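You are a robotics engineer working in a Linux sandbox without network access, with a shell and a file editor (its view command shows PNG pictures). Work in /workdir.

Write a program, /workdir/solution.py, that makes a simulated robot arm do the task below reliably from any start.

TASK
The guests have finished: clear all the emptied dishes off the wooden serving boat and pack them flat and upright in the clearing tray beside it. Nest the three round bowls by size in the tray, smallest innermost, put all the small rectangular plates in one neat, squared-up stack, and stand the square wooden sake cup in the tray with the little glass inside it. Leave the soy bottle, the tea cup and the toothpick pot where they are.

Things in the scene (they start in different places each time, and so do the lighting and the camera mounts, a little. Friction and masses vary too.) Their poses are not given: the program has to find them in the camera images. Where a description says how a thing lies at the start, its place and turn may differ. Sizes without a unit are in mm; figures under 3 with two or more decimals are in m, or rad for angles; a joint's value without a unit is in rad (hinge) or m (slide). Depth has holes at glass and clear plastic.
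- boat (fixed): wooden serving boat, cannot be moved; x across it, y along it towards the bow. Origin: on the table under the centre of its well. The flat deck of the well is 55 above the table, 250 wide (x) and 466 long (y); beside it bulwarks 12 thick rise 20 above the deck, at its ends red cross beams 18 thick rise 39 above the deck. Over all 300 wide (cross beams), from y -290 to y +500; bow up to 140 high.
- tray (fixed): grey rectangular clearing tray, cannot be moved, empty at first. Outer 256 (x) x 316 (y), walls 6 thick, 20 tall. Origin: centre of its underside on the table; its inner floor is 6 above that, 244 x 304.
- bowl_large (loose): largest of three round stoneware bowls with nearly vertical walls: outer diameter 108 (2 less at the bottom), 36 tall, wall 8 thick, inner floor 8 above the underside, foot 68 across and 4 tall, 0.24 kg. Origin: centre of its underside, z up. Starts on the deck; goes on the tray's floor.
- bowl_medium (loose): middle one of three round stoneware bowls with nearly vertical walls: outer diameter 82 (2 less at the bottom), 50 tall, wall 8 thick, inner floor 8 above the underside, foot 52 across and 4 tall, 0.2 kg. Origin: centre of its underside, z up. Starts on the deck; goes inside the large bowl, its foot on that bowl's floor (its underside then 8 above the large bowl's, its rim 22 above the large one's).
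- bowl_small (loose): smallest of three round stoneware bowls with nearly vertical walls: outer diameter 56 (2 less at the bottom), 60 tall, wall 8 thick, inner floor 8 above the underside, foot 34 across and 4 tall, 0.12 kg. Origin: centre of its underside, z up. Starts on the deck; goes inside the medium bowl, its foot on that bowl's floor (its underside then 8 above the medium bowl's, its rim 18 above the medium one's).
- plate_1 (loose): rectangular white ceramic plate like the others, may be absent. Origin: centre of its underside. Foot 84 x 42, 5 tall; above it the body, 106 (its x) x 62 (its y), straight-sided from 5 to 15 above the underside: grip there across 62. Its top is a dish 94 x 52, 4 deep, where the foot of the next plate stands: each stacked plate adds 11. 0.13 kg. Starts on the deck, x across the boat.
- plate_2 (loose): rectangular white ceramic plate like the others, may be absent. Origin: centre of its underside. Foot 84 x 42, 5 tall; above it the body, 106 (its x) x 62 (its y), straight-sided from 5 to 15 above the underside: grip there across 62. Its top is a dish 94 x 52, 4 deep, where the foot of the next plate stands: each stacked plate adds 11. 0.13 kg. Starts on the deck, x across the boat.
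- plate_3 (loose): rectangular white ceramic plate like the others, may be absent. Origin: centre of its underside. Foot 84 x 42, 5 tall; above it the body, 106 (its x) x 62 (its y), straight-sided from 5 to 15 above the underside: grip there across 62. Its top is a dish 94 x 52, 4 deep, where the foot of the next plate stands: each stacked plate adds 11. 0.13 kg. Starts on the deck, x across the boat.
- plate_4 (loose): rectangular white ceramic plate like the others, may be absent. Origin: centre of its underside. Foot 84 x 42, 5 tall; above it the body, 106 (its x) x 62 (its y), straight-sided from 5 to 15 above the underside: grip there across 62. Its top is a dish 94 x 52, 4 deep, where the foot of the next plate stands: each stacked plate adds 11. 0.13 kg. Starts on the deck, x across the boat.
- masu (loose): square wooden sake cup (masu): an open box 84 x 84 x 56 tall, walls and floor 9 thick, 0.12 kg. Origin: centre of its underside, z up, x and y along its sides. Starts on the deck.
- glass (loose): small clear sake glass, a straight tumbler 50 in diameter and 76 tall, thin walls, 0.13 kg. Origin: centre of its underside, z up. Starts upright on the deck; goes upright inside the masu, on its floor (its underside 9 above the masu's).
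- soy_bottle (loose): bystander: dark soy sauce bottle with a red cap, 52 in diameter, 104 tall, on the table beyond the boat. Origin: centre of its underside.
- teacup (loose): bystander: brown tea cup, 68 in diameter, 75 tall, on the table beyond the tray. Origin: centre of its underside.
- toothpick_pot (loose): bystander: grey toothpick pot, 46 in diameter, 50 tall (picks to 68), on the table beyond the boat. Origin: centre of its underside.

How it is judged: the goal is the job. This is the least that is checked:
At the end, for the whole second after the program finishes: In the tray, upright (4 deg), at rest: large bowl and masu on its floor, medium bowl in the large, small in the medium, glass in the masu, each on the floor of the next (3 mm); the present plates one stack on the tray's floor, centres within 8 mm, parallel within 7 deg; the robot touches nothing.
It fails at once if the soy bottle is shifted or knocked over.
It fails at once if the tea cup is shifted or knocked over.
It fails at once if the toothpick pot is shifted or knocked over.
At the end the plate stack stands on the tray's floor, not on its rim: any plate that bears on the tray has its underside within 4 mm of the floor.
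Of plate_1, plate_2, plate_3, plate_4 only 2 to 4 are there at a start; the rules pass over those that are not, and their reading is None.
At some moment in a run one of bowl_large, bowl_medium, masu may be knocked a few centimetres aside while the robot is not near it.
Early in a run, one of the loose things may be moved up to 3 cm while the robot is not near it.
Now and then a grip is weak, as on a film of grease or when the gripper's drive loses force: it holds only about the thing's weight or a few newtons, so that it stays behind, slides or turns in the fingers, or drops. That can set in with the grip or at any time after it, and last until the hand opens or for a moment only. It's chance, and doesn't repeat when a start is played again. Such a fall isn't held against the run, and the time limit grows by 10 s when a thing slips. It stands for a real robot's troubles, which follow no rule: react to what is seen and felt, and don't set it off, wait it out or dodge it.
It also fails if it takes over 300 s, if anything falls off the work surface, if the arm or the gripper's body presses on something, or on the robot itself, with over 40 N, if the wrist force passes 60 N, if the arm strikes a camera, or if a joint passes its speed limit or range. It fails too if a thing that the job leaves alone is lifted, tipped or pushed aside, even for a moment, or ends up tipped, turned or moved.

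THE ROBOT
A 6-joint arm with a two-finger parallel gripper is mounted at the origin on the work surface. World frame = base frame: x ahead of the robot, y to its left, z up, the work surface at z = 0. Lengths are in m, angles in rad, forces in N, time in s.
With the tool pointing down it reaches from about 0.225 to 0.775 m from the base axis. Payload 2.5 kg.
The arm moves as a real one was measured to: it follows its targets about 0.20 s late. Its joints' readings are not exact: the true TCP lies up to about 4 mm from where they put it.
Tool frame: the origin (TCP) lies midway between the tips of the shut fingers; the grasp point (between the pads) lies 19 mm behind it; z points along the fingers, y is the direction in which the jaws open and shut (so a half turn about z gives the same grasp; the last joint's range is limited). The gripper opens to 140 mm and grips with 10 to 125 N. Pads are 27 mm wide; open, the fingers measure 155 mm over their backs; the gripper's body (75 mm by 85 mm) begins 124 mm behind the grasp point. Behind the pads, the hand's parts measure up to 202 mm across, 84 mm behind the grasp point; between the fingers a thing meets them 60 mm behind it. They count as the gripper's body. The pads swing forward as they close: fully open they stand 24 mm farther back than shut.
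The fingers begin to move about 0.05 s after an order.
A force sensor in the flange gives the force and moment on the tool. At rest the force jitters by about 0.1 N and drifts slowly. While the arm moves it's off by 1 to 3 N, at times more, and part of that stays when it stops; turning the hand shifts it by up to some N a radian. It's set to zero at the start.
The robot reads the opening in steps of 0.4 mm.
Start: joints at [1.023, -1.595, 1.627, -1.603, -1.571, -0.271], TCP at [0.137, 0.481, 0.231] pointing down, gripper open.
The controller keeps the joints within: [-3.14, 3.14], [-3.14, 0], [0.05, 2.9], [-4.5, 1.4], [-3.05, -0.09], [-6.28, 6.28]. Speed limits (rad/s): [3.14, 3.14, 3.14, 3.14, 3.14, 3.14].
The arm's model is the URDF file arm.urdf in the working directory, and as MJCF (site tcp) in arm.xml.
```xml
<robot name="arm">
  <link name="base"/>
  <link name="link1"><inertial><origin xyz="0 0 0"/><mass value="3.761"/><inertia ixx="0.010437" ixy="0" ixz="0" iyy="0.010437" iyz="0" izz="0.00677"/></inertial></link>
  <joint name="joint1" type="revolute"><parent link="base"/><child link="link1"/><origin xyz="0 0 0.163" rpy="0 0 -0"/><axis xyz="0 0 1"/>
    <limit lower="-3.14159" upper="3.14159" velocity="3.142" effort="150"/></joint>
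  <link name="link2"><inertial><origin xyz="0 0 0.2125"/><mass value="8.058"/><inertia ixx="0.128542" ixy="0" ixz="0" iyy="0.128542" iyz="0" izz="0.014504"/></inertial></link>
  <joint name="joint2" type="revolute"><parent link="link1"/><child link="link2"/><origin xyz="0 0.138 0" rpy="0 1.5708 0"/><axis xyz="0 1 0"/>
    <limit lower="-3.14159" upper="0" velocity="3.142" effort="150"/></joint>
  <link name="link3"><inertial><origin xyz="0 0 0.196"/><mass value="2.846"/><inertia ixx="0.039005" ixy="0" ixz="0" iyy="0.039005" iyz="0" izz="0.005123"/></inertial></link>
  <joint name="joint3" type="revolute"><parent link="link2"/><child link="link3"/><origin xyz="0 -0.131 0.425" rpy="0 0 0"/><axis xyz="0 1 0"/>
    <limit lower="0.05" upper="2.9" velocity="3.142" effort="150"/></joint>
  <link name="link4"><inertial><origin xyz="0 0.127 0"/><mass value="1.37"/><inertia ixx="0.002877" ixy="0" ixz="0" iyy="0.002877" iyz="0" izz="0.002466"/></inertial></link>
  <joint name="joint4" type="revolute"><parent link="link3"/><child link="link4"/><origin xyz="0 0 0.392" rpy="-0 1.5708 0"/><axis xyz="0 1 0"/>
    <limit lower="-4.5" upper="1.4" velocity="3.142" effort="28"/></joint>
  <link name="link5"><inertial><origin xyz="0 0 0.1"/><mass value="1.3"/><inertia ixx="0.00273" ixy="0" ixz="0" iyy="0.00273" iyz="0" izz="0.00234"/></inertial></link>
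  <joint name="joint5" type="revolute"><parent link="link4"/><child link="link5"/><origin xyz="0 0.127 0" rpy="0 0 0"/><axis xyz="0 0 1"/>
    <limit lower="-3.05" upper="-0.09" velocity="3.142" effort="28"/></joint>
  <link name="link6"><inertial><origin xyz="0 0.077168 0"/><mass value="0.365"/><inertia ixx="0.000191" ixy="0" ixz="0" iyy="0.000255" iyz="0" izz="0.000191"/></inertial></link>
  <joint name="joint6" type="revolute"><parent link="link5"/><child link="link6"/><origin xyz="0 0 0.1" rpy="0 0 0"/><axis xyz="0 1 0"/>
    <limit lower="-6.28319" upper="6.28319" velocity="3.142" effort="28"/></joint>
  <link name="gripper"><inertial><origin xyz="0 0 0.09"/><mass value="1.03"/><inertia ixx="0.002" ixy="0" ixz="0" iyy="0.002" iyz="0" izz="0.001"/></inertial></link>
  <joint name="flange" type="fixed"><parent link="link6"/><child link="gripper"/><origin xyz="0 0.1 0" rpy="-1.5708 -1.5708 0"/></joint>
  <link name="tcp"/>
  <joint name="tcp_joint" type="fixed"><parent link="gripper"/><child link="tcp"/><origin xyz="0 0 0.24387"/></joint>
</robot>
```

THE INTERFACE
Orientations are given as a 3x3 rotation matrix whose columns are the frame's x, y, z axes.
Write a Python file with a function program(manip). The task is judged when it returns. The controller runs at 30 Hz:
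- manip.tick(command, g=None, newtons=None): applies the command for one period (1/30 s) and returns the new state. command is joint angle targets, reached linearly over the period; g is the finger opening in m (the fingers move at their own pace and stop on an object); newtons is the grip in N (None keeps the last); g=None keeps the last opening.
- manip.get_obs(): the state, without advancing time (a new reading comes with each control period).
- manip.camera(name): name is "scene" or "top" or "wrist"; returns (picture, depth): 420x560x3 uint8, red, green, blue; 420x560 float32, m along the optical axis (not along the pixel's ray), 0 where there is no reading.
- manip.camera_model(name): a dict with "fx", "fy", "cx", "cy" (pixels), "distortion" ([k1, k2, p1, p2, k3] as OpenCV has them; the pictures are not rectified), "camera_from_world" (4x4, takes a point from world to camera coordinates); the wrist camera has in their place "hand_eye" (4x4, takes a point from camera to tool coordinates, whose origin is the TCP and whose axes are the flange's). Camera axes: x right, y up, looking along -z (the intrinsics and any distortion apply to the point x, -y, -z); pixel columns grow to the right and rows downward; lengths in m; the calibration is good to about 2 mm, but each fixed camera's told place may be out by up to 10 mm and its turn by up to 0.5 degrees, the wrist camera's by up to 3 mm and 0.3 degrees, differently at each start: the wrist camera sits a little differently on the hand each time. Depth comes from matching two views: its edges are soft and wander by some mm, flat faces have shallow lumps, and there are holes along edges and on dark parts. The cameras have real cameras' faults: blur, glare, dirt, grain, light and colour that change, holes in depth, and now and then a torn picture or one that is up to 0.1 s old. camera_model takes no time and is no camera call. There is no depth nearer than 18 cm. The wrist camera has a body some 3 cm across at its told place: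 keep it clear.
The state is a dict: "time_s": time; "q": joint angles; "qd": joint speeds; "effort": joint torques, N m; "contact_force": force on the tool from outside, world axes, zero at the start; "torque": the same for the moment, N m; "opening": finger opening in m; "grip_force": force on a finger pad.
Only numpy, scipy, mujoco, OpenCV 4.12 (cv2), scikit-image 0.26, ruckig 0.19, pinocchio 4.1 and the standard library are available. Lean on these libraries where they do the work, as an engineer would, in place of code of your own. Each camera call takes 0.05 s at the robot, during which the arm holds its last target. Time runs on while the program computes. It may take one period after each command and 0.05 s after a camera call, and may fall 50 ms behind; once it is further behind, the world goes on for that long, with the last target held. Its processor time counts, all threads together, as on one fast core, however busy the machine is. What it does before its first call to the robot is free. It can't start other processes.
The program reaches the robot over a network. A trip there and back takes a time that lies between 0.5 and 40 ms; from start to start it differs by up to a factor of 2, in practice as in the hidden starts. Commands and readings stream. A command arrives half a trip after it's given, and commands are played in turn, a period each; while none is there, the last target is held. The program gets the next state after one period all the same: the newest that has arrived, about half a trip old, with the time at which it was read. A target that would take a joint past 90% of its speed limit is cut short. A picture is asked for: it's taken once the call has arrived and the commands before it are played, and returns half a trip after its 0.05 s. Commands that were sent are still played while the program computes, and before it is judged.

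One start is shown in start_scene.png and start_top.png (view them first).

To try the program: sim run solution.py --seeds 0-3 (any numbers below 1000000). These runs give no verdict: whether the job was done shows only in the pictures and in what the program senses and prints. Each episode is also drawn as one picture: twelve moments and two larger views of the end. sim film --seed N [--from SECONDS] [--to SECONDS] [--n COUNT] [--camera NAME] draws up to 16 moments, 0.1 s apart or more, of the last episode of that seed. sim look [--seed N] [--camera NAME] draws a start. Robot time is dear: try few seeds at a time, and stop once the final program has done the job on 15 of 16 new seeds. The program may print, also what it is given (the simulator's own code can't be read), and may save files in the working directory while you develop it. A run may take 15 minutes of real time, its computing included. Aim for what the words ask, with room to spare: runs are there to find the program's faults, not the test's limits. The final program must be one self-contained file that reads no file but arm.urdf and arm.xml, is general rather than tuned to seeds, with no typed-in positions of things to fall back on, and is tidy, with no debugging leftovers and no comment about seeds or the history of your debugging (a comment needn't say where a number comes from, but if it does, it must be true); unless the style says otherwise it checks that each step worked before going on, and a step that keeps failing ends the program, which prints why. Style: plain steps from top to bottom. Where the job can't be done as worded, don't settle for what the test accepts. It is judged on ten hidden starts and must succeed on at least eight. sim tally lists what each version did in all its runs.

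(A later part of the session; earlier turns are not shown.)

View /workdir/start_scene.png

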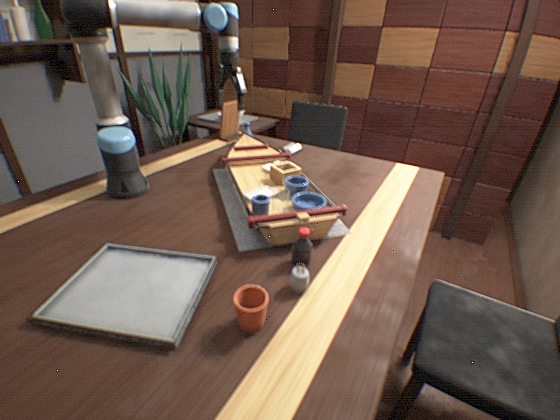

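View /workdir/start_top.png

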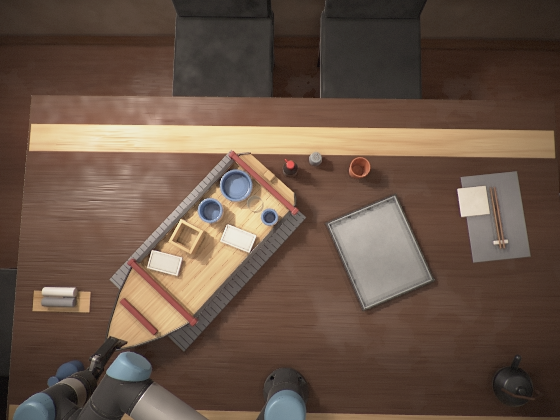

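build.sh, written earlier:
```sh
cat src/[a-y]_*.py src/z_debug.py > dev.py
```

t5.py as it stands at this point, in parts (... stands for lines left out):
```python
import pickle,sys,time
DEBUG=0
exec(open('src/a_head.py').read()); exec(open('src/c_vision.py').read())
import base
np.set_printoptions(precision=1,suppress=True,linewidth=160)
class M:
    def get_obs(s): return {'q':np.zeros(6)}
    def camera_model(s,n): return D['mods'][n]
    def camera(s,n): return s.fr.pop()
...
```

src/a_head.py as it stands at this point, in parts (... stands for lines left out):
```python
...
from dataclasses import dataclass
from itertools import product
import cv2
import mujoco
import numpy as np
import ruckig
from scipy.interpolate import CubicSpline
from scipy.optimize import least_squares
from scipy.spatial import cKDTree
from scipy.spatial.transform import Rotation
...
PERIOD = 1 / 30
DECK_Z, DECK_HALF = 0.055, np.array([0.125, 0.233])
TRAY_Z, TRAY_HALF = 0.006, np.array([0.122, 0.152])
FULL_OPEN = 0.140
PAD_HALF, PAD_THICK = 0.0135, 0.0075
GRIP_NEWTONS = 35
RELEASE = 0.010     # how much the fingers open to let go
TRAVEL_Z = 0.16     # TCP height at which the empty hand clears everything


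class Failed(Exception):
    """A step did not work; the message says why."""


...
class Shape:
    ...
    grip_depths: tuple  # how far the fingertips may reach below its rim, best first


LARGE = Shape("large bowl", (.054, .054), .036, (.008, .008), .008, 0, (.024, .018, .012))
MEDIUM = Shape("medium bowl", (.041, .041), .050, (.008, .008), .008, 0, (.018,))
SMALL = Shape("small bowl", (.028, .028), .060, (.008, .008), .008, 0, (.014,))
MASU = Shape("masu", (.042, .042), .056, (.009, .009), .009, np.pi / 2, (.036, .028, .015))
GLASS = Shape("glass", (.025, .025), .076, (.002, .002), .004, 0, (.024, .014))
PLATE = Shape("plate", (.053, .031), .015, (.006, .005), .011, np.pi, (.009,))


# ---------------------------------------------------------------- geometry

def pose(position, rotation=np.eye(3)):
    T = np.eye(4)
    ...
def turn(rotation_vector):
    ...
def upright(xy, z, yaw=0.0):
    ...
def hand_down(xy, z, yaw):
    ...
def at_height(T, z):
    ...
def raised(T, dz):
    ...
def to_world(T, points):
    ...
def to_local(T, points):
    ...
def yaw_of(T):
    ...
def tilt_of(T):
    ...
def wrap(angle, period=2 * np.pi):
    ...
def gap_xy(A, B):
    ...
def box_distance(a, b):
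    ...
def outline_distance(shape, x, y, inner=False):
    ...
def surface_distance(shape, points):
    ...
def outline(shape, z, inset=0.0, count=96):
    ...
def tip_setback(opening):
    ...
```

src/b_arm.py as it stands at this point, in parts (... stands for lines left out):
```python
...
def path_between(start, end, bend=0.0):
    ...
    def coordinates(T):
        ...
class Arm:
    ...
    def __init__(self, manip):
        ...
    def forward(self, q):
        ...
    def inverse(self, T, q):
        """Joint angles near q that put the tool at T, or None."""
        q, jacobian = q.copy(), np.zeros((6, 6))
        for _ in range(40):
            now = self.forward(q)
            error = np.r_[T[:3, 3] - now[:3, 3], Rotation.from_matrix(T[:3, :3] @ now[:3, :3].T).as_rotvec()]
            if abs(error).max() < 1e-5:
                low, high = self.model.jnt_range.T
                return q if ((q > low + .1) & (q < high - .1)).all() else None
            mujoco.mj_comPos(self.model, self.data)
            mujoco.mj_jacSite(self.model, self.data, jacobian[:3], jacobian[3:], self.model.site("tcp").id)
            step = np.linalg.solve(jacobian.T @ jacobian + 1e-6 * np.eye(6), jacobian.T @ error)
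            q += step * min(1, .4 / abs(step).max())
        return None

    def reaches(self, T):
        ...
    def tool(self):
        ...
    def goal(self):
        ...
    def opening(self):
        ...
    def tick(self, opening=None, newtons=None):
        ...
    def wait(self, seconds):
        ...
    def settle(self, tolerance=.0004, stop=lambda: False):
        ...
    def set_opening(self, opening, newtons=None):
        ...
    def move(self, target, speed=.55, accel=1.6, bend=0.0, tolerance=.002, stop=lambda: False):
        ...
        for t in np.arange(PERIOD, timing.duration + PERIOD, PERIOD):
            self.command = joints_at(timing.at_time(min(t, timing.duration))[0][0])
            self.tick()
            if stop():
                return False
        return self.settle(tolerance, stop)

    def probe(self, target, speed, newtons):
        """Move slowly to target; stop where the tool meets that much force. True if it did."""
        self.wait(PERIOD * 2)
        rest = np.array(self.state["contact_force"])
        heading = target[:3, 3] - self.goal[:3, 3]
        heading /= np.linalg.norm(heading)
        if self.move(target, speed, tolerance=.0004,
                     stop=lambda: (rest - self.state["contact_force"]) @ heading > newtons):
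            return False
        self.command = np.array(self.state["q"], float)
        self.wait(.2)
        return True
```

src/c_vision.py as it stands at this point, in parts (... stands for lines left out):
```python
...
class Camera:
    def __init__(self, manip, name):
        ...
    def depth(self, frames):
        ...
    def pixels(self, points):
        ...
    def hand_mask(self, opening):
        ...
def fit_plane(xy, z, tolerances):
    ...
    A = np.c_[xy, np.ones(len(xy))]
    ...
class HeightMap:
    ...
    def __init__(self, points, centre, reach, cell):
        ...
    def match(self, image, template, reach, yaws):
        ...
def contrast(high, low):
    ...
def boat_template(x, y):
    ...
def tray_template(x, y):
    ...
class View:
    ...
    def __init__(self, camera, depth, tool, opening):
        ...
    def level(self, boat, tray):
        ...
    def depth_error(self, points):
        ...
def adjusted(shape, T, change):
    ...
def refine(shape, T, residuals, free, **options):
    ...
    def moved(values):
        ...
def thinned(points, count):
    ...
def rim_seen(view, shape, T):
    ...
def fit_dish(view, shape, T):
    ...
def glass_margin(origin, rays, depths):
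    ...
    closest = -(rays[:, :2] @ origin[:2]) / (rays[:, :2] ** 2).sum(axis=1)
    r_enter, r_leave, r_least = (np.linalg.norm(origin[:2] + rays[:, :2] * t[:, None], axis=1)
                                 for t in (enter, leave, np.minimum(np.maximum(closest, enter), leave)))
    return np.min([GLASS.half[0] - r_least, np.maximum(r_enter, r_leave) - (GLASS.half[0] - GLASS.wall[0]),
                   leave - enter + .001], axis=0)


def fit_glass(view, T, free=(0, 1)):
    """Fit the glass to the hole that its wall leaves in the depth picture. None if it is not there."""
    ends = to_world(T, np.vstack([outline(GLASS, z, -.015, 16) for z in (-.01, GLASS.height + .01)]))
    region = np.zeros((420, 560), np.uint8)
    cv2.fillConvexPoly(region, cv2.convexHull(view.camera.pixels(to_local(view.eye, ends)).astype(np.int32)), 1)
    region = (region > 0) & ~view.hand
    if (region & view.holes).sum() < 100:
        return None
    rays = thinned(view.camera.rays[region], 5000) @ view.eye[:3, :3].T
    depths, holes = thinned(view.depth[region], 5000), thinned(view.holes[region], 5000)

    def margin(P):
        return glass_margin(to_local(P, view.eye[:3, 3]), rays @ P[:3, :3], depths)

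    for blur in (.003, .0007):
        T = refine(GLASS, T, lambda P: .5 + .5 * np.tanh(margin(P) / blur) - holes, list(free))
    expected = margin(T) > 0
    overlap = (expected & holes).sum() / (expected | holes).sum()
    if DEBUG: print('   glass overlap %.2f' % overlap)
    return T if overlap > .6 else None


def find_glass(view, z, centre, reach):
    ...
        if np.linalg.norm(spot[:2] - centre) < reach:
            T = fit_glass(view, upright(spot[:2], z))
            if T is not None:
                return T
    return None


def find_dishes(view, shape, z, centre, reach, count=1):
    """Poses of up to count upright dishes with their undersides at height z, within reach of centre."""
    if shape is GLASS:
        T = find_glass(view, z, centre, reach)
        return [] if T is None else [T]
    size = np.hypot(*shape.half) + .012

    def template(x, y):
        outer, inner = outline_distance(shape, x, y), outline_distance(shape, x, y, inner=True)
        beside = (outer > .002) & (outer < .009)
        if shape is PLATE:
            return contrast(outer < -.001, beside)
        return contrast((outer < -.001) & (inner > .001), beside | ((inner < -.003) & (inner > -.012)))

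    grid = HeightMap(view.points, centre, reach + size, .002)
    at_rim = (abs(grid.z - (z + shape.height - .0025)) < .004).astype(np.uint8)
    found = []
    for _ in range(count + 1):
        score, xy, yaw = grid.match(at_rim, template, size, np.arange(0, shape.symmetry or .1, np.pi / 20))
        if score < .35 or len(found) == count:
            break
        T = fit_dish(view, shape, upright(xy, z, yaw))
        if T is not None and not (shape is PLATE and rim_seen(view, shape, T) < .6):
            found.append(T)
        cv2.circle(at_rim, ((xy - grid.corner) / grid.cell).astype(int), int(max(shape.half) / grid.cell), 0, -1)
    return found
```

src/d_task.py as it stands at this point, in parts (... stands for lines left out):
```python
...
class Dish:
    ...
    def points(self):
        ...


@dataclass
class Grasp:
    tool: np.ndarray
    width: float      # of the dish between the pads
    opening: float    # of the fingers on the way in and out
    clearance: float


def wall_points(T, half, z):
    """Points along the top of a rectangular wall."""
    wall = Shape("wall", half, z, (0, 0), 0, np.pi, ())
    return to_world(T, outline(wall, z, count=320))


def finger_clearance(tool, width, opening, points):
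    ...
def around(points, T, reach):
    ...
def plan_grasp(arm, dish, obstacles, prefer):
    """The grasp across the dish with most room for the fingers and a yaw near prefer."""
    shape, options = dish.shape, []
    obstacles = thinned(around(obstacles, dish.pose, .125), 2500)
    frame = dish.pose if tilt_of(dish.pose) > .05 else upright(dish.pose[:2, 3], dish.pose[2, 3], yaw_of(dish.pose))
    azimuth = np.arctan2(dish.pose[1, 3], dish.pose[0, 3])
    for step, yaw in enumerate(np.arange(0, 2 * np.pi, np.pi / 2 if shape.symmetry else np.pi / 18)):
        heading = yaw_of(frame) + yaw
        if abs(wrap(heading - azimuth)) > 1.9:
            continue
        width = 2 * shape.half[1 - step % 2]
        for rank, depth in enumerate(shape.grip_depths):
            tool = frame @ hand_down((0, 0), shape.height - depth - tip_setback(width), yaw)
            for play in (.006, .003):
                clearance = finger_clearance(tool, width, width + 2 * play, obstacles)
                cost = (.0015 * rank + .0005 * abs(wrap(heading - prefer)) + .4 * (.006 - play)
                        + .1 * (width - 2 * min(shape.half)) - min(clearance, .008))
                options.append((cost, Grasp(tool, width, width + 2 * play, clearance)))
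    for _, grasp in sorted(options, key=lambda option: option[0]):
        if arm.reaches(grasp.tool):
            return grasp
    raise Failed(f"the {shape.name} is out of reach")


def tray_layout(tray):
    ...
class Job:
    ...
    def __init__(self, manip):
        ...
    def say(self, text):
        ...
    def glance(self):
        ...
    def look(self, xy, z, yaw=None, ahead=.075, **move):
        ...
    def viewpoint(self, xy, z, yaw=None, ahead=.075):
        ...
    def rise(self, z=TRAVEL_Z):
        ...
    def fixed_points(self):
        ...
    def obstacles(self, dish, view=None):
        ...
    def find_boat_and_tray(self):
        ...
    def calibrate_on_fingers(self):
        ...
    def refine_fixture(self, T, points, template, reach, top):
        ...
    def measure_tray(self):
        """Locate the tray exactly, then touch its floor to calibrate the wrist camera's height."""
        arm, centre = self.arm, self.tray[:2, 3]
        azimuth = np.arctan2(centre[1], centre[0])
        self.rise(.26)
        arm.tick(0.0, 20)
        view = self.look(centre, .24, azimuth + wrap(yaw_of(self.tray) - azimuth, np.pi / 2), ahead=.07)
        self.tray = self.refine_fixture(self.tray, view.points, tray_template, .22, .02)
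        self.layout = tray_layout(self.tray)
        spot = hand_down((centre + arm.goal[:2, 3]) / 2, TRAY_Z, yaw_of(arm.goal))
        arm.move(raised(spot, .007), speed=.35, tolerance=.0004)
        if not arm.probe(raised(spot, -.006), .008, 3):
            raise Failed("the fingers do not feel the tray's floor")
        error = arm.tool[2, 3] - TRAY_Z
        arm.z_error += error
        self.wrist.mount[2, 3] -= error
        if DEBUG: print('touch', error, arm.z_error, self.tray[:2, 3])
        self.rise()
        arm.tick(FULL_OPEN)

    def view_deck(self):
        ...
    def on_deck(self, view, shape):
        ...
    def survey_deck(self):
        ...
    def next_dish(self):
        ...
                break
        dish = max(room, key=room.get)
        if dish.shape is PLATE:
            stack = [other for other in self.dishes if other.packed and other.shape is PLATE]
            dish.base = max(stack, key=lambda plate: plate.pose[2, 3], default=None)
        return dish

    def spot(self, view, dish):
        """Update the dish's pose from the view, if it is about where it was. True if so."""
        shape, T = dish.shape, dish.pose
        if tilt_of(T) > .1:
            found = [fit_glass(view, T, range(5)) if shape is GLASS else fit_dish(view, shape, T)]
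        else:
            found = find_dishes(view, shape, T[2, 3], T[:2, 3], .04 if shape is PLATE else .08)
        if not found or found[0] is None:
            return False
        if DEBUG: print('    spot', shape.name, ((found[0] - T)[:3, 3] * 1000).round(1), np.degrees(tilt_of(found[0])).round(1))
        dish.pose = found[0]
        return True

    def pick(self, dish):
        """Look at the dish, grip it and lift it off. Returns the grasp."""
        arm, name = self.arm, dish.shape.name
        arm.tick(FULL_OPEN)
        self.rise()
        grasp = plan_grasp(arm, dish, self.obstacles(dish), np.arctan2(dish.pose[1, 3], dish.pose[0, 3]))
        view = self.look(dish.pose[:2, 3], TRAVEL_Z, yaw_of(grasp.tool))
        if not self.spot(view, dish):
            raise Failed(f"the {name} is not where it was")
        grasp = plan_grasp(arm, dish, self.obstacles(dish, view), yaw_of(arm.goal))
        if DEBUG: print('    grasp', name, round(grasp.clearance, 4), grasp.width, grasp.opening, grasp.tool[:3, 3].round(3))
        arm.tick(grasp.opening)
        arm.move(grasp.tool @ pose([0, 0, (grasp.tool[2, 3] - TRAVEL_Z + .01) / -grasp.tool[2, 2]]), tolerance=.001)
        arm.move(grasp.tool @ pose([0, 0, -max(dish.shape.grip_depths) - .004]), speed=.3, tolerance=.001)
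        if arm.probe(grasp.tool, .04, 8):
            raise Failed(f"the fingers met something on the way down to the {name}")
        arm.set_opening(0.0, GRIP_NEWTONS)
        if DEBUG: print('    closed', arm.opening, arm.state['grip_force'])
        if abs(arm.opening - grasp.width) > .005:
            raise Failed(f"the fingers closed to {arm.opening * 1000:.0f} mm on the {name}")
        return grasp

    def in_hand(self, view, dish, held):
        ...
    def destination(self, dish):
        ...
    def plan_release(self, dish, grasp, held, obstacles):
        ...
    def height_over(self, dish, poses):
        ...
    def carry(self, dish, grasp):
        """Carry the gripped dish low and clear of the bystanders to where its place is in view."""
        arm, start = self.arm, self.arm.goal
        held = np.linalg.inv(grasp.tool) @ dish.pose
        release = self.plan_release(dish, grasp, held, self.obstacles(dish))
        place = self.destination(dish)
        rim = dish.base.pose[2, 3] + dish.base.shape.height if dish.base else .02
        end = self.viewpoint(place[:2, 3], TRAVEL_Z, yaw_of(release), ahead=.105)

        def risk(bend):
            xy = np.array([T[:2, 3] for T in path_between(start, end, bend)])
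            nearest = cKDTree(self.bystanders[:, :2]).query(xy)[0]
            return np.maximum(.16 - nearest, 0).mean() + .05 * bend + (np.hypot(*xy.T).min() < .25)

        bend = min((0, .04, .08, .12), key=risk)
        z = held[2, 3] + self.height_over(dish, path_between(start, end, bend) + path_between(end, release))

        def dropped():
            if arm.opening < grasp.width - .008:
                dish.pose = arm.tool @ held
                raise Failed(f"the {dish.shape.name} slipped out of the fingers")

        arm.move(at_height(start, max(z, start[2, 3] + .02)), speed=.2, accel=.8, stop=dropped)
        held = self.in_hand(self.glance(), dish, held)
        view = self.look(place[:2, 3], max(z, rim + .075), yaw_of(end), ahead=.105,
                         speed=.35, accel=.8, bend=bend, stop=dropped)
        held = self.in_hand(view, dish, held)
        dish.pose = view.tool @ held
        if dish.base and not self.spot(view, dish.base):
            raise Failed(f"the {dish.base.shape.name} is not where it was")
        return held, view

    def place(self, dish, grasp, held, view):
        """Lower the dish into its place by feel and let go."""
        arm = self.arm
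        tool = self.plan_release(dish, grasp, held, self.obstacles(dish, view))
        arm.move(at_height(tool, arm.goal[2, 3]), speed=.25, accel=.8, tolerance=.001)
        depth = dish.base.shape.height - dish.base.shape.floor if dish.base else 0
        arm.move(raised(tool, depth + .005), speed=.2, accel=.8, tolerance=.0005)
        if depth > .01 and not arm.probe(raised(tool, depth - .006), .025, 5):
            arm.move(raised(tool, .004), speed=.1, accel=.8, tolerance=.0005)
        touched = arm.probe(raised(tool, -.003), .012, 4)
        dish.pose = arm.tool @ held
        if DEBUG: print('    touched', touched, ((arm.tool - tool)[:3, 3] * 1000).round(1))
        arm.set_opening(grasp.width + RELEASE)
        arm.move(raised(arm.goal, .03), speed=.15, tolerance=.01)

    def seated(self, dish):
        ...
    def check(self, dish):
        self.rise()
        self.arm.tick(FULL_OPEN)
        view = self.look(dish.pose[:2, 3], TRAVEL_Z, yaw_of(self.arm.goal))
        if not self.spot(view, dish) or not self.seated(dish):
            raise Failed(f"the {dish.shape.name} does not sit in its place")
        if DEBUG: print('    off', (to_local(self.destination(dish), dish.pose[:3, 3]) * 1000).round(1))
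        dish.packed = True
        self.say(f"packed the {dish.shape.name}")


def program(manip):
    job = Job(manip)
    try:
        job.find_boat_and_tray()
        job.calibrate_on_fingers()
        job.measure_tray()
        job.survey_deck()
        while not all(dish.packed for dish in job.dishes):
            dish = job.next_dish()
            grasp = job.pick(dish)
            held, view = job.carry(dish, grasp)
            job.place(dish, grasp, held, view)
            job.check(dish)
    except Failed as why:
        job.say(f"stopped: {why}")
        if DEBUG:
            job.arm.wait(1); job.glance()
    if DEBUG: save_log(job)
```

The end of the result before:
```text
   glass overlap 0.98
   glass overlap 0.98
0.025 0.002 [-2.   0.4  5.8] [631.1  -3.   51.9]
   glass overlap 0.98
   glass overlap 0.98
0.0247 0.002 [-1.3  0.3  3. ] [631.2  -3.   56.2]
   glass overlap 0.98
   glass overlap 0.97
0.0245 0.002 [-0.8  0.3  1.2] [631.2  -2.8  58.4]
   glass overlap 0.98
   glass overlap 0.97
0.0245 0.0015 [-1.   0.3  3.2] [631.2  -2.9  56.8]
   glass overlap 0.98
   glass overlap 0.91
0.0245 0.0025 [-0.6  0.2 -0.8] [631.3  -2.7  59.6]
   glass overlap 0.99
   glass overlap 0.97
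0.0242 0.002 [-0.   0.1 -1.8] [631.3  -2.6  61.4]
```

```bash
cd /workdir; python3 - <<'E'
def sub(f,*pairs):
    s=open(f).read()
    for a,b in zip(pairs[::2],pairs[1::2]):
        assert s.count(a)==1,(f,a,s.count(a))
        s=s.replace(a,b)
    open(f,'w').write(s)
open('ed.py','w').write('''def sub(f,*pairs):
    s=open(f).read()
    for a,b in zip(pairs[::2],pairs[1::2]):
        assert s.count(a)==1,(f,a,s.count(a))
        s=s.replace(a,b)
    open(f,'w').write(s)
def between(f,a,b,new):
    s=open(f).read(); i=s.index(a); j=s.index(b,i) if b else len(s)
    open(f,'w').write(s[:i]+new+s[j:])
''')
exec(open('ed.py').read())
sub('src/a_head.py','(.025, .025), .076','(.0247, .0247), .076',
'TRAVEL_Z =','TOUCH_SPEED = 0.010 # slow enough to stop on a hard contact\nTRIES = 5\nTRAVEL_Z =')
sub('src/b_arm.py','def probe(self, target, speed, newtons):','def probe(self, target, newtons=4):',
'self.move(target, speed, tol','self.move(target, TOUCH_SPEED, tol')
sub('src/c_vision.py',"    if DEBUG: print('   glass overlap %.2f' % overlap)\n    return T if overlap > .6 else None","    return (T, overlap)",
"def fit_glass(view, T, free=(0, 1)):\n    \"\"\"Fit the glass to the hole that its wall leaves in the depth picture. None if it is not there.\"\"\"",
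"def match_glass(view, T, free):\n    \"\"\"Fit the glass to the hole that its wall leaves in the depth picture: the pose and the overlap.\"\"\"",
"< 100:\n        return None","< 100:\n        return T, 0")
between('src/c_vision.py',"    return (T, overlap)","def find_dishes",'''    return T, overlap


def fit_glass(view, T, free=(0, 1)):
    T, overlap = match_glass(view, T, free)
    if DEBUG and overlap < .9: print('   glass overlap %.2f' % overlap)
    return T if overlap > .75 else None


def hole_spots(view, z, centre, reach):
    """Where the largest holes in the depth picture lie if at height z, within reach of centre."""
    blobs = cv2.morphologyEx(view.holes.astype(np.uint8), cv2.MORPH_OPEN, np.ones((2, 2), np.uint8))
    _, _, stats, centres = cv2.connectedComponentsWithStats(blobs)
    spots = []
    for index in 1 + np.argsort(-stats[1:, cv2.CC_STAT_AREA])[:4]:
        column, row = centres[index].astype(int)
        ray = view.eye[:3, :3] @ view.camera.rays[row, column]
        spot = (view.eye[:3, 3] + ray * (z - view.eye[2, 3]) / ray[2])[:2]
        if stats[index, cv2.CC_STAT_AREA] > 150 and np.linalg.norm(spot - centre) < reach:
            spots.append(spot)
    return spots


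''')
sub('src/c_vision.py','''        T = find_glass(view, z, centre, reach)
        return [] if T is None else [T]
''','''        fits = [fit_glass(view, upright(xy, z)) for xy in hole_spots(view, z + .045, centre, reach)]
        return [T for T in fits if T is not None][:count]
''')
s=open('src/c_vision.py').read()
s+='''def resting_poses(shape, xy, top=None, ground=None):
    """The ways a dish may have come to rest about xy, given the height of its top or of the ground."""
    yaws = np.arange(0, shape.symmetry or .1, np.pi / 6)
    turns = [turn([0, 0, yaw]) @ turn([flip, 0, 0]) for flip in (0, np.pi) for yaw in yaws]
    if shape is not PLATE:
        turns += [turn([0, 0, yaw]) @ turn([0, np.pi / 2, 0]) for yaw in np.arange(0, 6.2, np.pi / 4)]
    for R in turns:
        half = shape.height / 2 if abs(R[2, 2]) > .5 else shape.half[0]
        yield pose([*xy, top - half if ground is None else ground + half], R) @ pose([0, 0, -shape.height / 2])


def match_dish(view, shape, T, points):
    """Fit the dish's whole surface to the points: the pose, and how well it agrees with the view."""
    for scale in (.004, .001):
        T = refine(shape, T, lambda P: surface_distance(shape, to_local(P, points)),
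                   [0, 1, 2, 3, 4, 5] if shape.symmetry else [0, 1, 2, 3, 4], loss="cauchy", f_scale=scale, gtol=None)
    body = np.vstack([outline(shape, z, .002, 32) for z in np.linspace(.006, shape.height - .002, 4)]
                     + [outline(shape, .003, np.multiply(shape.half, inset), 24) for inset in (.5, .8)])
    error = view.depth_error(to_world(T, body))
    explained = abs(surface_distance(shape, to_local(T, points))) < .002
    return T, explained.mean() - 2 * (error > .006).mean() - np.isnan(error).mean() / 2


def clumps(points):
    """The points split into groups that hang together, the largest first."""
    cells = ((points[:, :2] - points[:, :2].min(axis=0, initial=1)) / .006).astype(int)
    grid = np.zeros(cells.max(axis=0, initial=0) + 1, np.uint8)
    grid[tuple(cells.T)] = 1
    labels = cv2.connectedComponents(grid)[1][tuple(cells.T)]
    counts = np.bincount(labels)
    return [points[labels == label] for label in np.argsort(-counts) if counts[label] > 250]


'''
open('src/c_vision.py','w').write(s)
f='src/d_task.py'
sub(f,"arm.probe(raised(spot, -.006), .008, 3)","arm.probe(raised(spot, -.006), 3)",
'''        arm.move(grasp.tool @ pose([0, 0, (grasp.tool[2, 3] - TRAVEL_Z + .01) / -grasp.tool[2, 2]]), tolerance=.001)
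        arm.move(grasp.tool @ pose([0, 0, -max(dish.shape.grip_depths) - .004]), speed=.3, tolerance=.001)
        if arm.probe(grasp.tool, .04, 8):
            raise Failed(f"the fingers met something on the way down to the {name}")
''','''        above = grasp.tool @ pose([0, 0, (grasp.tool[2, 3] - TRAVEL_Z) / -grasp.tool[2, 2]])
        arm.move(above, tolerance=.001)
        if grasp.clearance > .002:
            arm.move(grasp.tool, speed=.25, accel=.8, tolerance=.0004)
        else:
            arm.move(grasp.tool @ pose([0, 0, -.05]), speed=.25)
            if arm.probe(grasp.tool, 10):
                raise Failed(f"there is no room for the fingers beside the {name}")
''',
'''        if not self.spot(view, dish):
            raise Failed(f"the {name} is not where it was")
''','''        if not self.spot(view, dish) and not self.spot_stray(view, dish):
            raise Failed(f"the {name} is not where it was")
        if tilt_of(dish.pose) > .7:
            raise Failed(f"the {name} has fallen over")
''',
'''        if depth > .01 and not arm.probe(raised(tool, depth - .006), .025, 5):
            arm.move(raised(tool, .004), speed=.1, accel=.8, tolerance=.0005)
        touched = arm.probe(raised(tool, -.003), .012, 4)
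''','''        if depth > .01:
            if arm.probe(raised(tool, depth - .005)):
                raise Failed(f"the {dish.shape.name} catches on the {dish.base.shape.name}")
            arm.move(raised(tool, .004), speed=.1, accel=.8, tolerance=.0005)
        touched = arm.probe(raised(tool, -.008))
''',
"raised(tool, depth + .005)","raised(tool, depth + .003 + .002 * (depth == 0))",
'''        view = self.look(dish.pose[:2, 3], TRAVEL_Z, yaw_of(self.arm.goal))
        if not self.spot''','''        view = self.look(dish.pose[:2, 3], TRAVEL_Z, yaw_of(self.arm.goal))
        dish.pose = at_height(dish.pose, self.destination(dish)[2, 3])
        if not self.spot''',
'''    def pick(self''','''    def ground(self, points):
        """The height of the table, tray or boat under each point, taking their walls a little wide."""
        x, y = abs(to_local(self.boat, points)[:, :2]).T
        past_floor = (abs(to_local(self.tray, points)[:, :2]) - TRAY_HALF).max(axis=1)
        in_well = y < DECK_HALF[1] - .005
        return np.select([in_well & (x < DECK_HALF[0] - .005), in_well & (x < .143), (y < .3) & (x < .156) & ~in_well,
                          past_floor < -.005, past_floor < .011], [DECK_Z, .075, .1, TRAY_Z, .02], 0)

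    def spot_stray(self, view, dish, reach=.09):
        """Find the dish however it lies, among what the view shows within reach of its last place."""
        shape, centre = dish.shape, to_world(dish.pose, np.array([0, 0, dish.shape.height / 2]))
        others = [other for other in self.dishes if other is not dish]
        matches = []
        if shape is GLASS:
            for xy in hole_spots(view, self.ground(centre[None])[0] + .035, centre[:2], reach):
                floors = [other.pose[2, 3] + other.shape.floor for other in others
                          if outline_distance(other.shape, *to_local(other.pose, np.r_[xy, 0])[:2]) < 0]
                ground = max([self.ground(np.r_[xy, 0][None])[0], *floors])
                matches += [match_glass(view, T, [0, 1, 3, 4]) for T in resting_poses(shape, xy, ground=ground)
                            if T[2, 2] > -.5 and T[1, 2] > -.1]
        else:
            points = around(view.points[view.solid], pose(centre), reach + .06)
            points = points[points[:, 2] > self.ground(points) + .005]
            points = points[cKDTree(self.bystanders[:, :2]).query(points[:, :2], distance_upper_bound=.025)[0] > .025]
            for other in others:
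                points = points[surface_distance(other.shape, to_local(other.pose, points)) > .004]
            for clump in clumps(points)[:3]:
                xy = cv2.minEnclosingCircle(clump[:, :2].astype(np.float32))[0]
                matches += [match_dish(view, shape, T, thinned(clump, 500))
                            for T in resting_poses(shape, xy, top=np.percentile(clump[:, 2], 97))]
        T, score = max(matches, key=lambda match: match[1], default=(None, 0))
        if DEBUG: print('    stray', shape.name, np.round(sorted(m[1] for m in matches)[-4:], 2), T is not None and (T[:3, 3].round(3), np.degrees(tilt_of(T)).round(1)))
        if score < .6:
            return False
        dish.pose = T
        return True

    def search(self, dish):
        """Look for a dish that has been lost: first where it was last, then all over the work area."""
        boat, tray = self.boat[:2, 3], self.tray[:2, 3]
        self.arm.tick(FULL_OPEN)
        self.rise(.2)
        for xy in (dish.pose[:2, 3], (boat + tray) / 2, tray, boat, (boat + tray) / 3):
            view = self.look(xy, .24)
            for other in self.dishes:
                if other is not dish and not any(top.packed and top.base is other for top in self.dishes if top.shape is PLATE):
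                    self.spot(view, other, .03)
            if self.spot_stray(view, dish, .5):
                return
        raise Failed(f"the {dish.shape.name} is nowhere to be seen")

    def put_back(self, dish, grasp):
        """If the dish is still in the hand, set it down where it was picked up."""
        arm = self.arm
        arm.wait(.3)
        if abs(arm.opening - grasp.width) < .008:
            self.rise(.2)
            arm.move(at_height(grasp.tool, .2), speed=.35, accel=.8)
            arm.move(raised(grasp.tool, max(dish.shape.grip_depths)), speed=.2)
            arm.probe(raised(grasp.tool, -.002))
            arm.set_opening(grasp.opening)
            dish.pose = grasp.tool @ grasp.held
            self.rise()

    def pick(self''',
'def spot(self, view, dish):','def spot(self, view, dish, reach=.08):',
'.04 if shape is PLATE else .08)','min(reach, .04) if shape is PLATE else reach)',
'''    clearance: float
''','''    clearance: float
    held: np.ndarray  # the dish's pose in the tool frame
''',
"Grasp(tool, width, width + 2 * play, clearance)","Grasp(tool, width, width + 2 * play, clearance, np.linalg.inv(tool) @ dish.pose)",
"        held = np.linalg.inv(grasp.tool) @ dish.pose\n","        held = grasp.held\n",
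'''            dish = job.next_dish()
            grasp = job.pick(dish)
            held, view = job.carry(dish, grasp)
            job.place(dish, grasp, held, view)
            job.check(dish)
''','''            job.pack(job.next_dish())
''',
'''

def program(''','''
    def pack(self, dish):
        """Bring one dish to its place; after a mishap, find it again and start over."""
        for _ in range(TRIES):
            grasp = None
            try:
                grasp = self.pick(dish)
                held, view = self.carry(dish, grasp)
                self.place(dish, grasp, held, view)
                grasp = None
                self.check(dish)
                return
            except Failed as why:
                self.say(why)
            if grasp:
                self.put_back(dish, grasp)
            elif self.arm.state["grip_force"] > 1:
                self.arm.set_opening(self.arm.opening + RELEASE)
            self.rise()
            self.search(dish)
        raise Failed(f"the {dish.shape.name} could not be packed in {TRIES} tries")


def program(''')
E
sh build.sh; sim run dev.py --seeds 1-2
```

```text
seed 1: ran (142.12 s, 13.25 s of it while the program computed)
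  peaks (forces smoothed over 0.04 s; joint_speed as a share of its limit): {'wrist_N': 29.46, 'joint_speed': 0.64}
  printed:
    0.08122577518224716 0.00790430698543787 [0.5425 0.1725] [ 0.3975 -0.2225]
    fingers [[-0.0017 -0.0727]
     [-0.0016  0.0672]]
    touch -0.0007441260599187075 0.0013556586714793314 [ 0.4045 -0.2395]
    yaw 0.9626080664767016 [0.00286229 0.00179645] [0.5455 0.1555]
      12.3 s  found the bowls, the masu, the glass and 4 plates
        spot masu [-2.2 -1.9  0. ] 0.1
        grasp masu 0.0112 0.084 0.096 [0.533 0.06  0.068]
        closed 0.08311099999999999 37.78138875961304
        release room 0.0154
        in hand [0.5 0.2 0.1] [-0.3  0.4  0.4]
        in hand [-0.1 -0.1 -0.1] [-0.  -0.1  0. ]
        release room 0.0159
        touched True [ 0.2 -0.3  0.3]
        spot masu [-0.6  0.3 -0.1] 0.1
        off [ 0.2  0.4 -0.1]
      28.7 s  packed the masu
        spot glass [-5.1 -1.3  0. ] 0.0
        grasp glass 0.0108 0.0494 0.061399999999999996 [ 0.631 -0.003  0.105]
        closed 0.047875 35.22203645319678
        release room 0.0103
        in hand [-1.2  0.6  2.7] [-0.1 -0.5 -0. ]
        in hand [-0.1 -0.  -0. ] [ 0. -0.  0.]
        spot masu [ 0.2  0.1 -0. ] 0.2
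        release room 0.0134
        touched True [ 0.5 -0.  -2.3]
        spot glass [ 1.2  0.6 -0. ] 0.0
        off [ 1.9 -0.2 -0. ]
      45.3 s  packed the glass
        spot large bowl [-0.6 -0.7  0.1] 0.0
        grasp large bowl 0.0127 0.108 0.12 [0.46  0.167 0.054]
        closed 0.104942 37.697468295236014
        release room 0.02
        in hand [0.1 0.2 1.2] [-0.2  0.6 -0. ]
        in hand [-0.   0.  -0.1] [ 0. -0.  0.]
        release room 0.0206
        touched True [ 0.1 -0.1  0.2]
        spot large bowl [-0.4  0.3 -0.1] 0.0
        off [ 0.3  0.2 -0.1]
      59.4 s  packed the large bowl
        spot medium bowl [-33.5  51.9  -0. ] 0.1
        grasp medium bowl 0.0329 0.082 0.094 [0.527 0.294 0.08 ]
        closed 0.08043 37.411162327184925
        release room 0.0079
        in hand [ 0.2 -0.1  0.2] [-0.1  0.4 -0. ]
        in hand [-0. -0. -0.] [ 0.1  0.1 -0. ]
        spot large bowl [ 0.   0.1 -0.1] 0.1
        release room 0.0069
        touched True [-0.1  0.1  0.2]
        spot medium bowl [-0.1  0.  -0.1] 0.1
        off [-0.2  0.1 -0.1]
      75.8 s  packed the medium bowl
        spot small bowl [-1.3 -0.9  0. ] 0.1
        grasp small bowl 0.0264 0.056 0.068 [ 0.58  -0.033  0.098]
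        closed 0.052471 35.509091194841744
        release room 0.008
        in hand [ 0.4  0.2 -0.1] [ 0.   0.3 -0. ]
        in hand [ 0.  -0.2 -0.1] [ 0.1  0.  -0. ]
        spot medium bowl [-0.1 -0.2 -0. ] 0.1
        release room 0.0069
        touched True [0.1 0.  0.6]
        spot small bowl [-0.2 -0.1  0.1] 0.1
        off [-0.  -0.1  0.1]
      90.5 s  packed the small bowl
        spot plate [-10.2  15.5  -0.1] 0.1
        grasp plate -0.0051 0.062 0.068 [0.481 0.35  0.058]
      97.4 s  there is no room for the fingers beside the plate
        spot plate [-1.1 -3.5 -0.1] 0.2
        spot plate [ 1.1  0.4 -0. ] 0.1
        stray plate [1. 1. 1. 1.] (array([0.48 , 0.35 , 0.055]), np.float64(0.2))
        spot plate [ 0.7  0.5 -0. ] 0.1
        grasp plate -0.0053 0.062 0.068 [0.481 0.35  0.058]
     107.5 s  there is no room for the fingers beside the plate
        spot plate [-0.1 -0.2  0. ] 0.2
        spot plate [0.2 0.2 0. ] 0.1
        stray plate [1. 1. 1. 1.] (array([0.48 , 0.35 , 0.055]), np.float64(0.1))
        spot plate [ 0.6 -0.  -0.1] 0.1
        grasp plate -0.0045 0.062 0.068 [0.481 0.35  0.058]
     117.2 s  there is no room for the fingers beside the plate
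        spot plate [ 0.1  0.2 -0. ] 0.2
        spot plate [-0.1 -0.2  0. ] 0.1
        stray plate [1. 1. 1. 1.] (array([0.481, 0.35 , 0.055]), np.float64(0.3))
        spot plate [-0.3  0.4 -0. ] 0.1
        grasp plate -0.0055 0.062 0.068 [0.481 0.35  0.058]
     126.3 s  there is no room for the fingers beside the plate
        spot plate [-0.2 -0.1  0. ] 0.1
        spot plate [0.1 0.1 0. ] 0.1
        stray plate [1. 1. 1. 1.] (array([0.48 , 0.35 , 0.055]), np.float64(0.1))
        spot plate [0.6 0.2 0. ] 0.1
        grasp plate -0.0052 0.062 0.068 [0.481 0.35  0.058]
     135.6 s  there is no room for the fingers beside the plate
        spot plate [0. 0. 0.] 0.1
        spot plate [-0.2 -0.   0. ] 0.0
        stray plate [1. 1. 1. 1.] (array([0.481, 0.35 , 0.055]), np.float64(0.3))
     138.1 s  stopped: the plate could not be packed in 5 tries
    saved data/r545_239
seed 2: ran (131.01 s, 6.77 s of it while the program computed)
  peaks (forces smoothed over 0.04 s; joint_speed as a share of its limit): {'wrist_N': 25.24, 'joint_speed': 0.57}
  printed:
    0.08186991512775421 0.007680943235754967 [0.4925 0.2025] [ 0.3675 -0.3975]
    fingers [[-0.0025 -0.0702]
     [-0.0028  0.07  ]]
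    touch 0.0005739002181782641 0.001800061179425888 [ 0.3625 -0.3985]
    yaw 0.7510605531628962 [0.00231881 0.00138465] [0.4795 0.2015]
      13.2 s  found the bowls, the masu, the glass and 2 plates
        spot masu [-0.  -0.1  0. ] 0.1
        grasp masu 0.0105 0.084 0.096 [0.395 0.195 0.068]
        closed 0.08311099999999999 37.583414912223816
        release room 0.0153
        in hand [-0.3  0.4 -0.3] [-0.6 -0.3 -0.2]
        in hand [ 0.2 -0.   0.2] [0.  0.3 0. ]
        release room 0.0135
        touched True [ 0.1 -0.3  0.7]
        spot masu [-0.1  0.9 -0.1] 0.1
        off [ 0.5 -0.2 -0.1]
      30.8 s  packed the masu
        spot glass [-3.4 -0.9  0. ] 0.0
        grasp glass 0.0204 0.0494 0.061399999999999996 [0.55  0.06  0.105]
        closed 0.048641 34.95353923004586
        release room 0.0103
        in hand [-0.9  0.5  1.2] [-0.2 -0.5 -0. ]
        in hand [-0.1  0.   0.4] [0. 0. 0.]
        spot masu [ 0.3 -0.2  0. ] 0.1
        release room 0.0114
        touched True [ 0.2  0.1 -1.2]
        spot glass [1.2 1.1 0. ] 0.0
        off [1.8 0.7 0. ]
      48.0 s  packed the glass
        spot large bowl [ 2.2 -0.4  0.1] 0.1
        grasp large bowl 0.0076 0.108 0.12 [0.399 0.367 0.066]
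        closed 0.10417599999999999 38.59411473814481
        release room 0.02
        in hand [-0.3  0.   0.4] [ 0.   0.6 -0. ]
        in hand [-0.2  0.  -0.2] [-0.  -0.2  0. ]
        release room 0.0195
        touched True [ 0.  -0.   0.8]
        spot large bowl [-0.1  0.1 -0.1] 0.1
        off [ 0.1  0.1 -0.1]
      64.3 s  packed the large bowl
        spot medium bowl [-1.2 -1.7  0.1] 0.1
        grasp medium bowl 0.0315 0.082 0.094 [0.475 0.121 0.08 ]
        closed 0.08043 35.6542339428961
        release room 0.0076
        in hand [0.2 0.1 0.2] [-0.2  0.6 -0. ]
        in hand [-0.   0.1 -0. ] [-0.  0.  0.]
        spot large bowl [0.1 0.3 0.1] 0.1
        release room 0.0069
        touched True [-0.1  0.1  0.4]
        spot medium bowl [-0.3 -0.2 -0.1] 0.0
        off [-0.4 -0.1 -0.1]
      80.7 s  packed the medium bowl
        spot small bowl [-1.  -2.7 -0. ] 0.0
        grasp small bowl 0.05 0.056 0.068 [0.575 0.145 0.098]
        closed 0.054386 35.07931864616694
        release room 0.008
        in hand [ 0.2  0.2 -0. ] [-0.1  0.5 -0. ]
        in hand [ 0.1 -0.  -0. ] [-0. -0.  0.]
        spot medium bowl [0.2 0.3 0.1] 0.1
        release room 0.0064
        touched True [0.1 0.1 0.5]
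        spot small bowl [-0.2  0.6  0. ] 0.0
        off [-0.1  0.6  0. ]
      97.0 s  packed the small bowl
        spot plate [ 0.6 -1.3  0. ] 0.1
        grasp plate 0.0113 0.062 0.074 [0.484 0.289 0.058]
        closed 0.060131 36.56732887029648
        release room 0.0128
        in hand [-0.2  0.3 -0.2] [-0.4 -0.1  0.2]
        in hand [-0.2 -0.3 -0. ] [0.1 0.  0.2]
        release room 0.012
        touched True [ 0.2 -0.6 -5.4]
        spot plate [0.3 0.  0.2] 0.0
        off [-0.3  0.7  0.2]
     113.5 s  packed the plate
        spot plate [ 0.6 -1.4 -0.1] 0.0
        grasp plate 0.0104 0.062 0.074 [0.648 0.124 0.058]
        closed 0.060131 36.86339110136032
        release room 0.0204
        in hand [0.  0.2 0. ] [-0.6 -0.2  0.3]
        in hand [ 0.  -0.1 -0.1] [-0.  -0.   0.1]
        spot plate [0.2 0.1 0. ] 0.0
        release room 0.0194
        touched True [ 0.1 -0.1  0.3]
        spot plate [0.2 0.6 0. ] 0.1
        off [0.4 0.4 0. ]
     129.4 s  packed the plate
    saved data/r479_398
seed 1 drawn, picture: /workdir/pics/film_9_1.png
seed 2 drawn, picture: /workdir/pics/film_9_2.png
2 run
```

View /workdir/pics/film_9_2.png

```bash
cd /workdir; cat > t9.py <<'E'
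exec(open('off.py').read())
V=load('r545_239'); print([round(v['t'],1) for v in V]); plot('r479_398',97,115)
ims=[show(mk(V[i])) for i in (1,15,23,25)]
cv2.imwrite('m.png',np.vstack([np.hstack(ims[:2]),np.hstack(ims[2:])]))
E
python3 t9.py
```

View /workdir/m.png

View /workdir/m2.png

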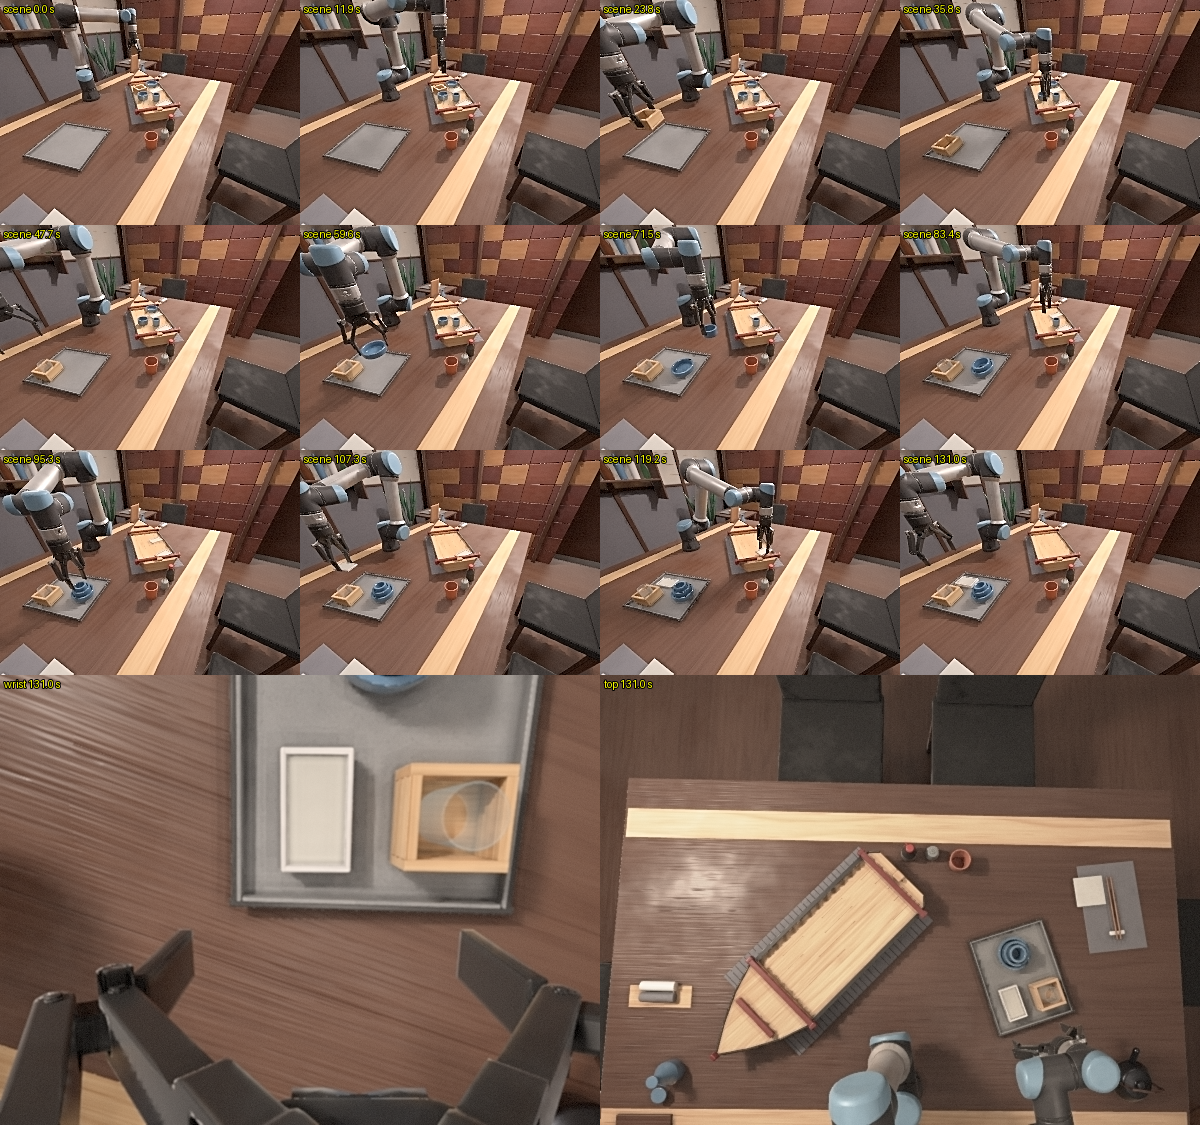

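```text
[4.7, 10.9, 12.3, 16.0, 19.9, 22.4, 28.7, 30.6, 34.3, 37.0, 45.3, 47.1, 50.9, 53.2, 59.4, 61.4, 65.2, 68.0, 75.8, 77.3, 81.0, 82.8, 90.5, 92.7, 99.9, 103.1, 110.0, 112.7, 119.7, 121.9, 128.8, 131.2, 138.1, 140.7]
```

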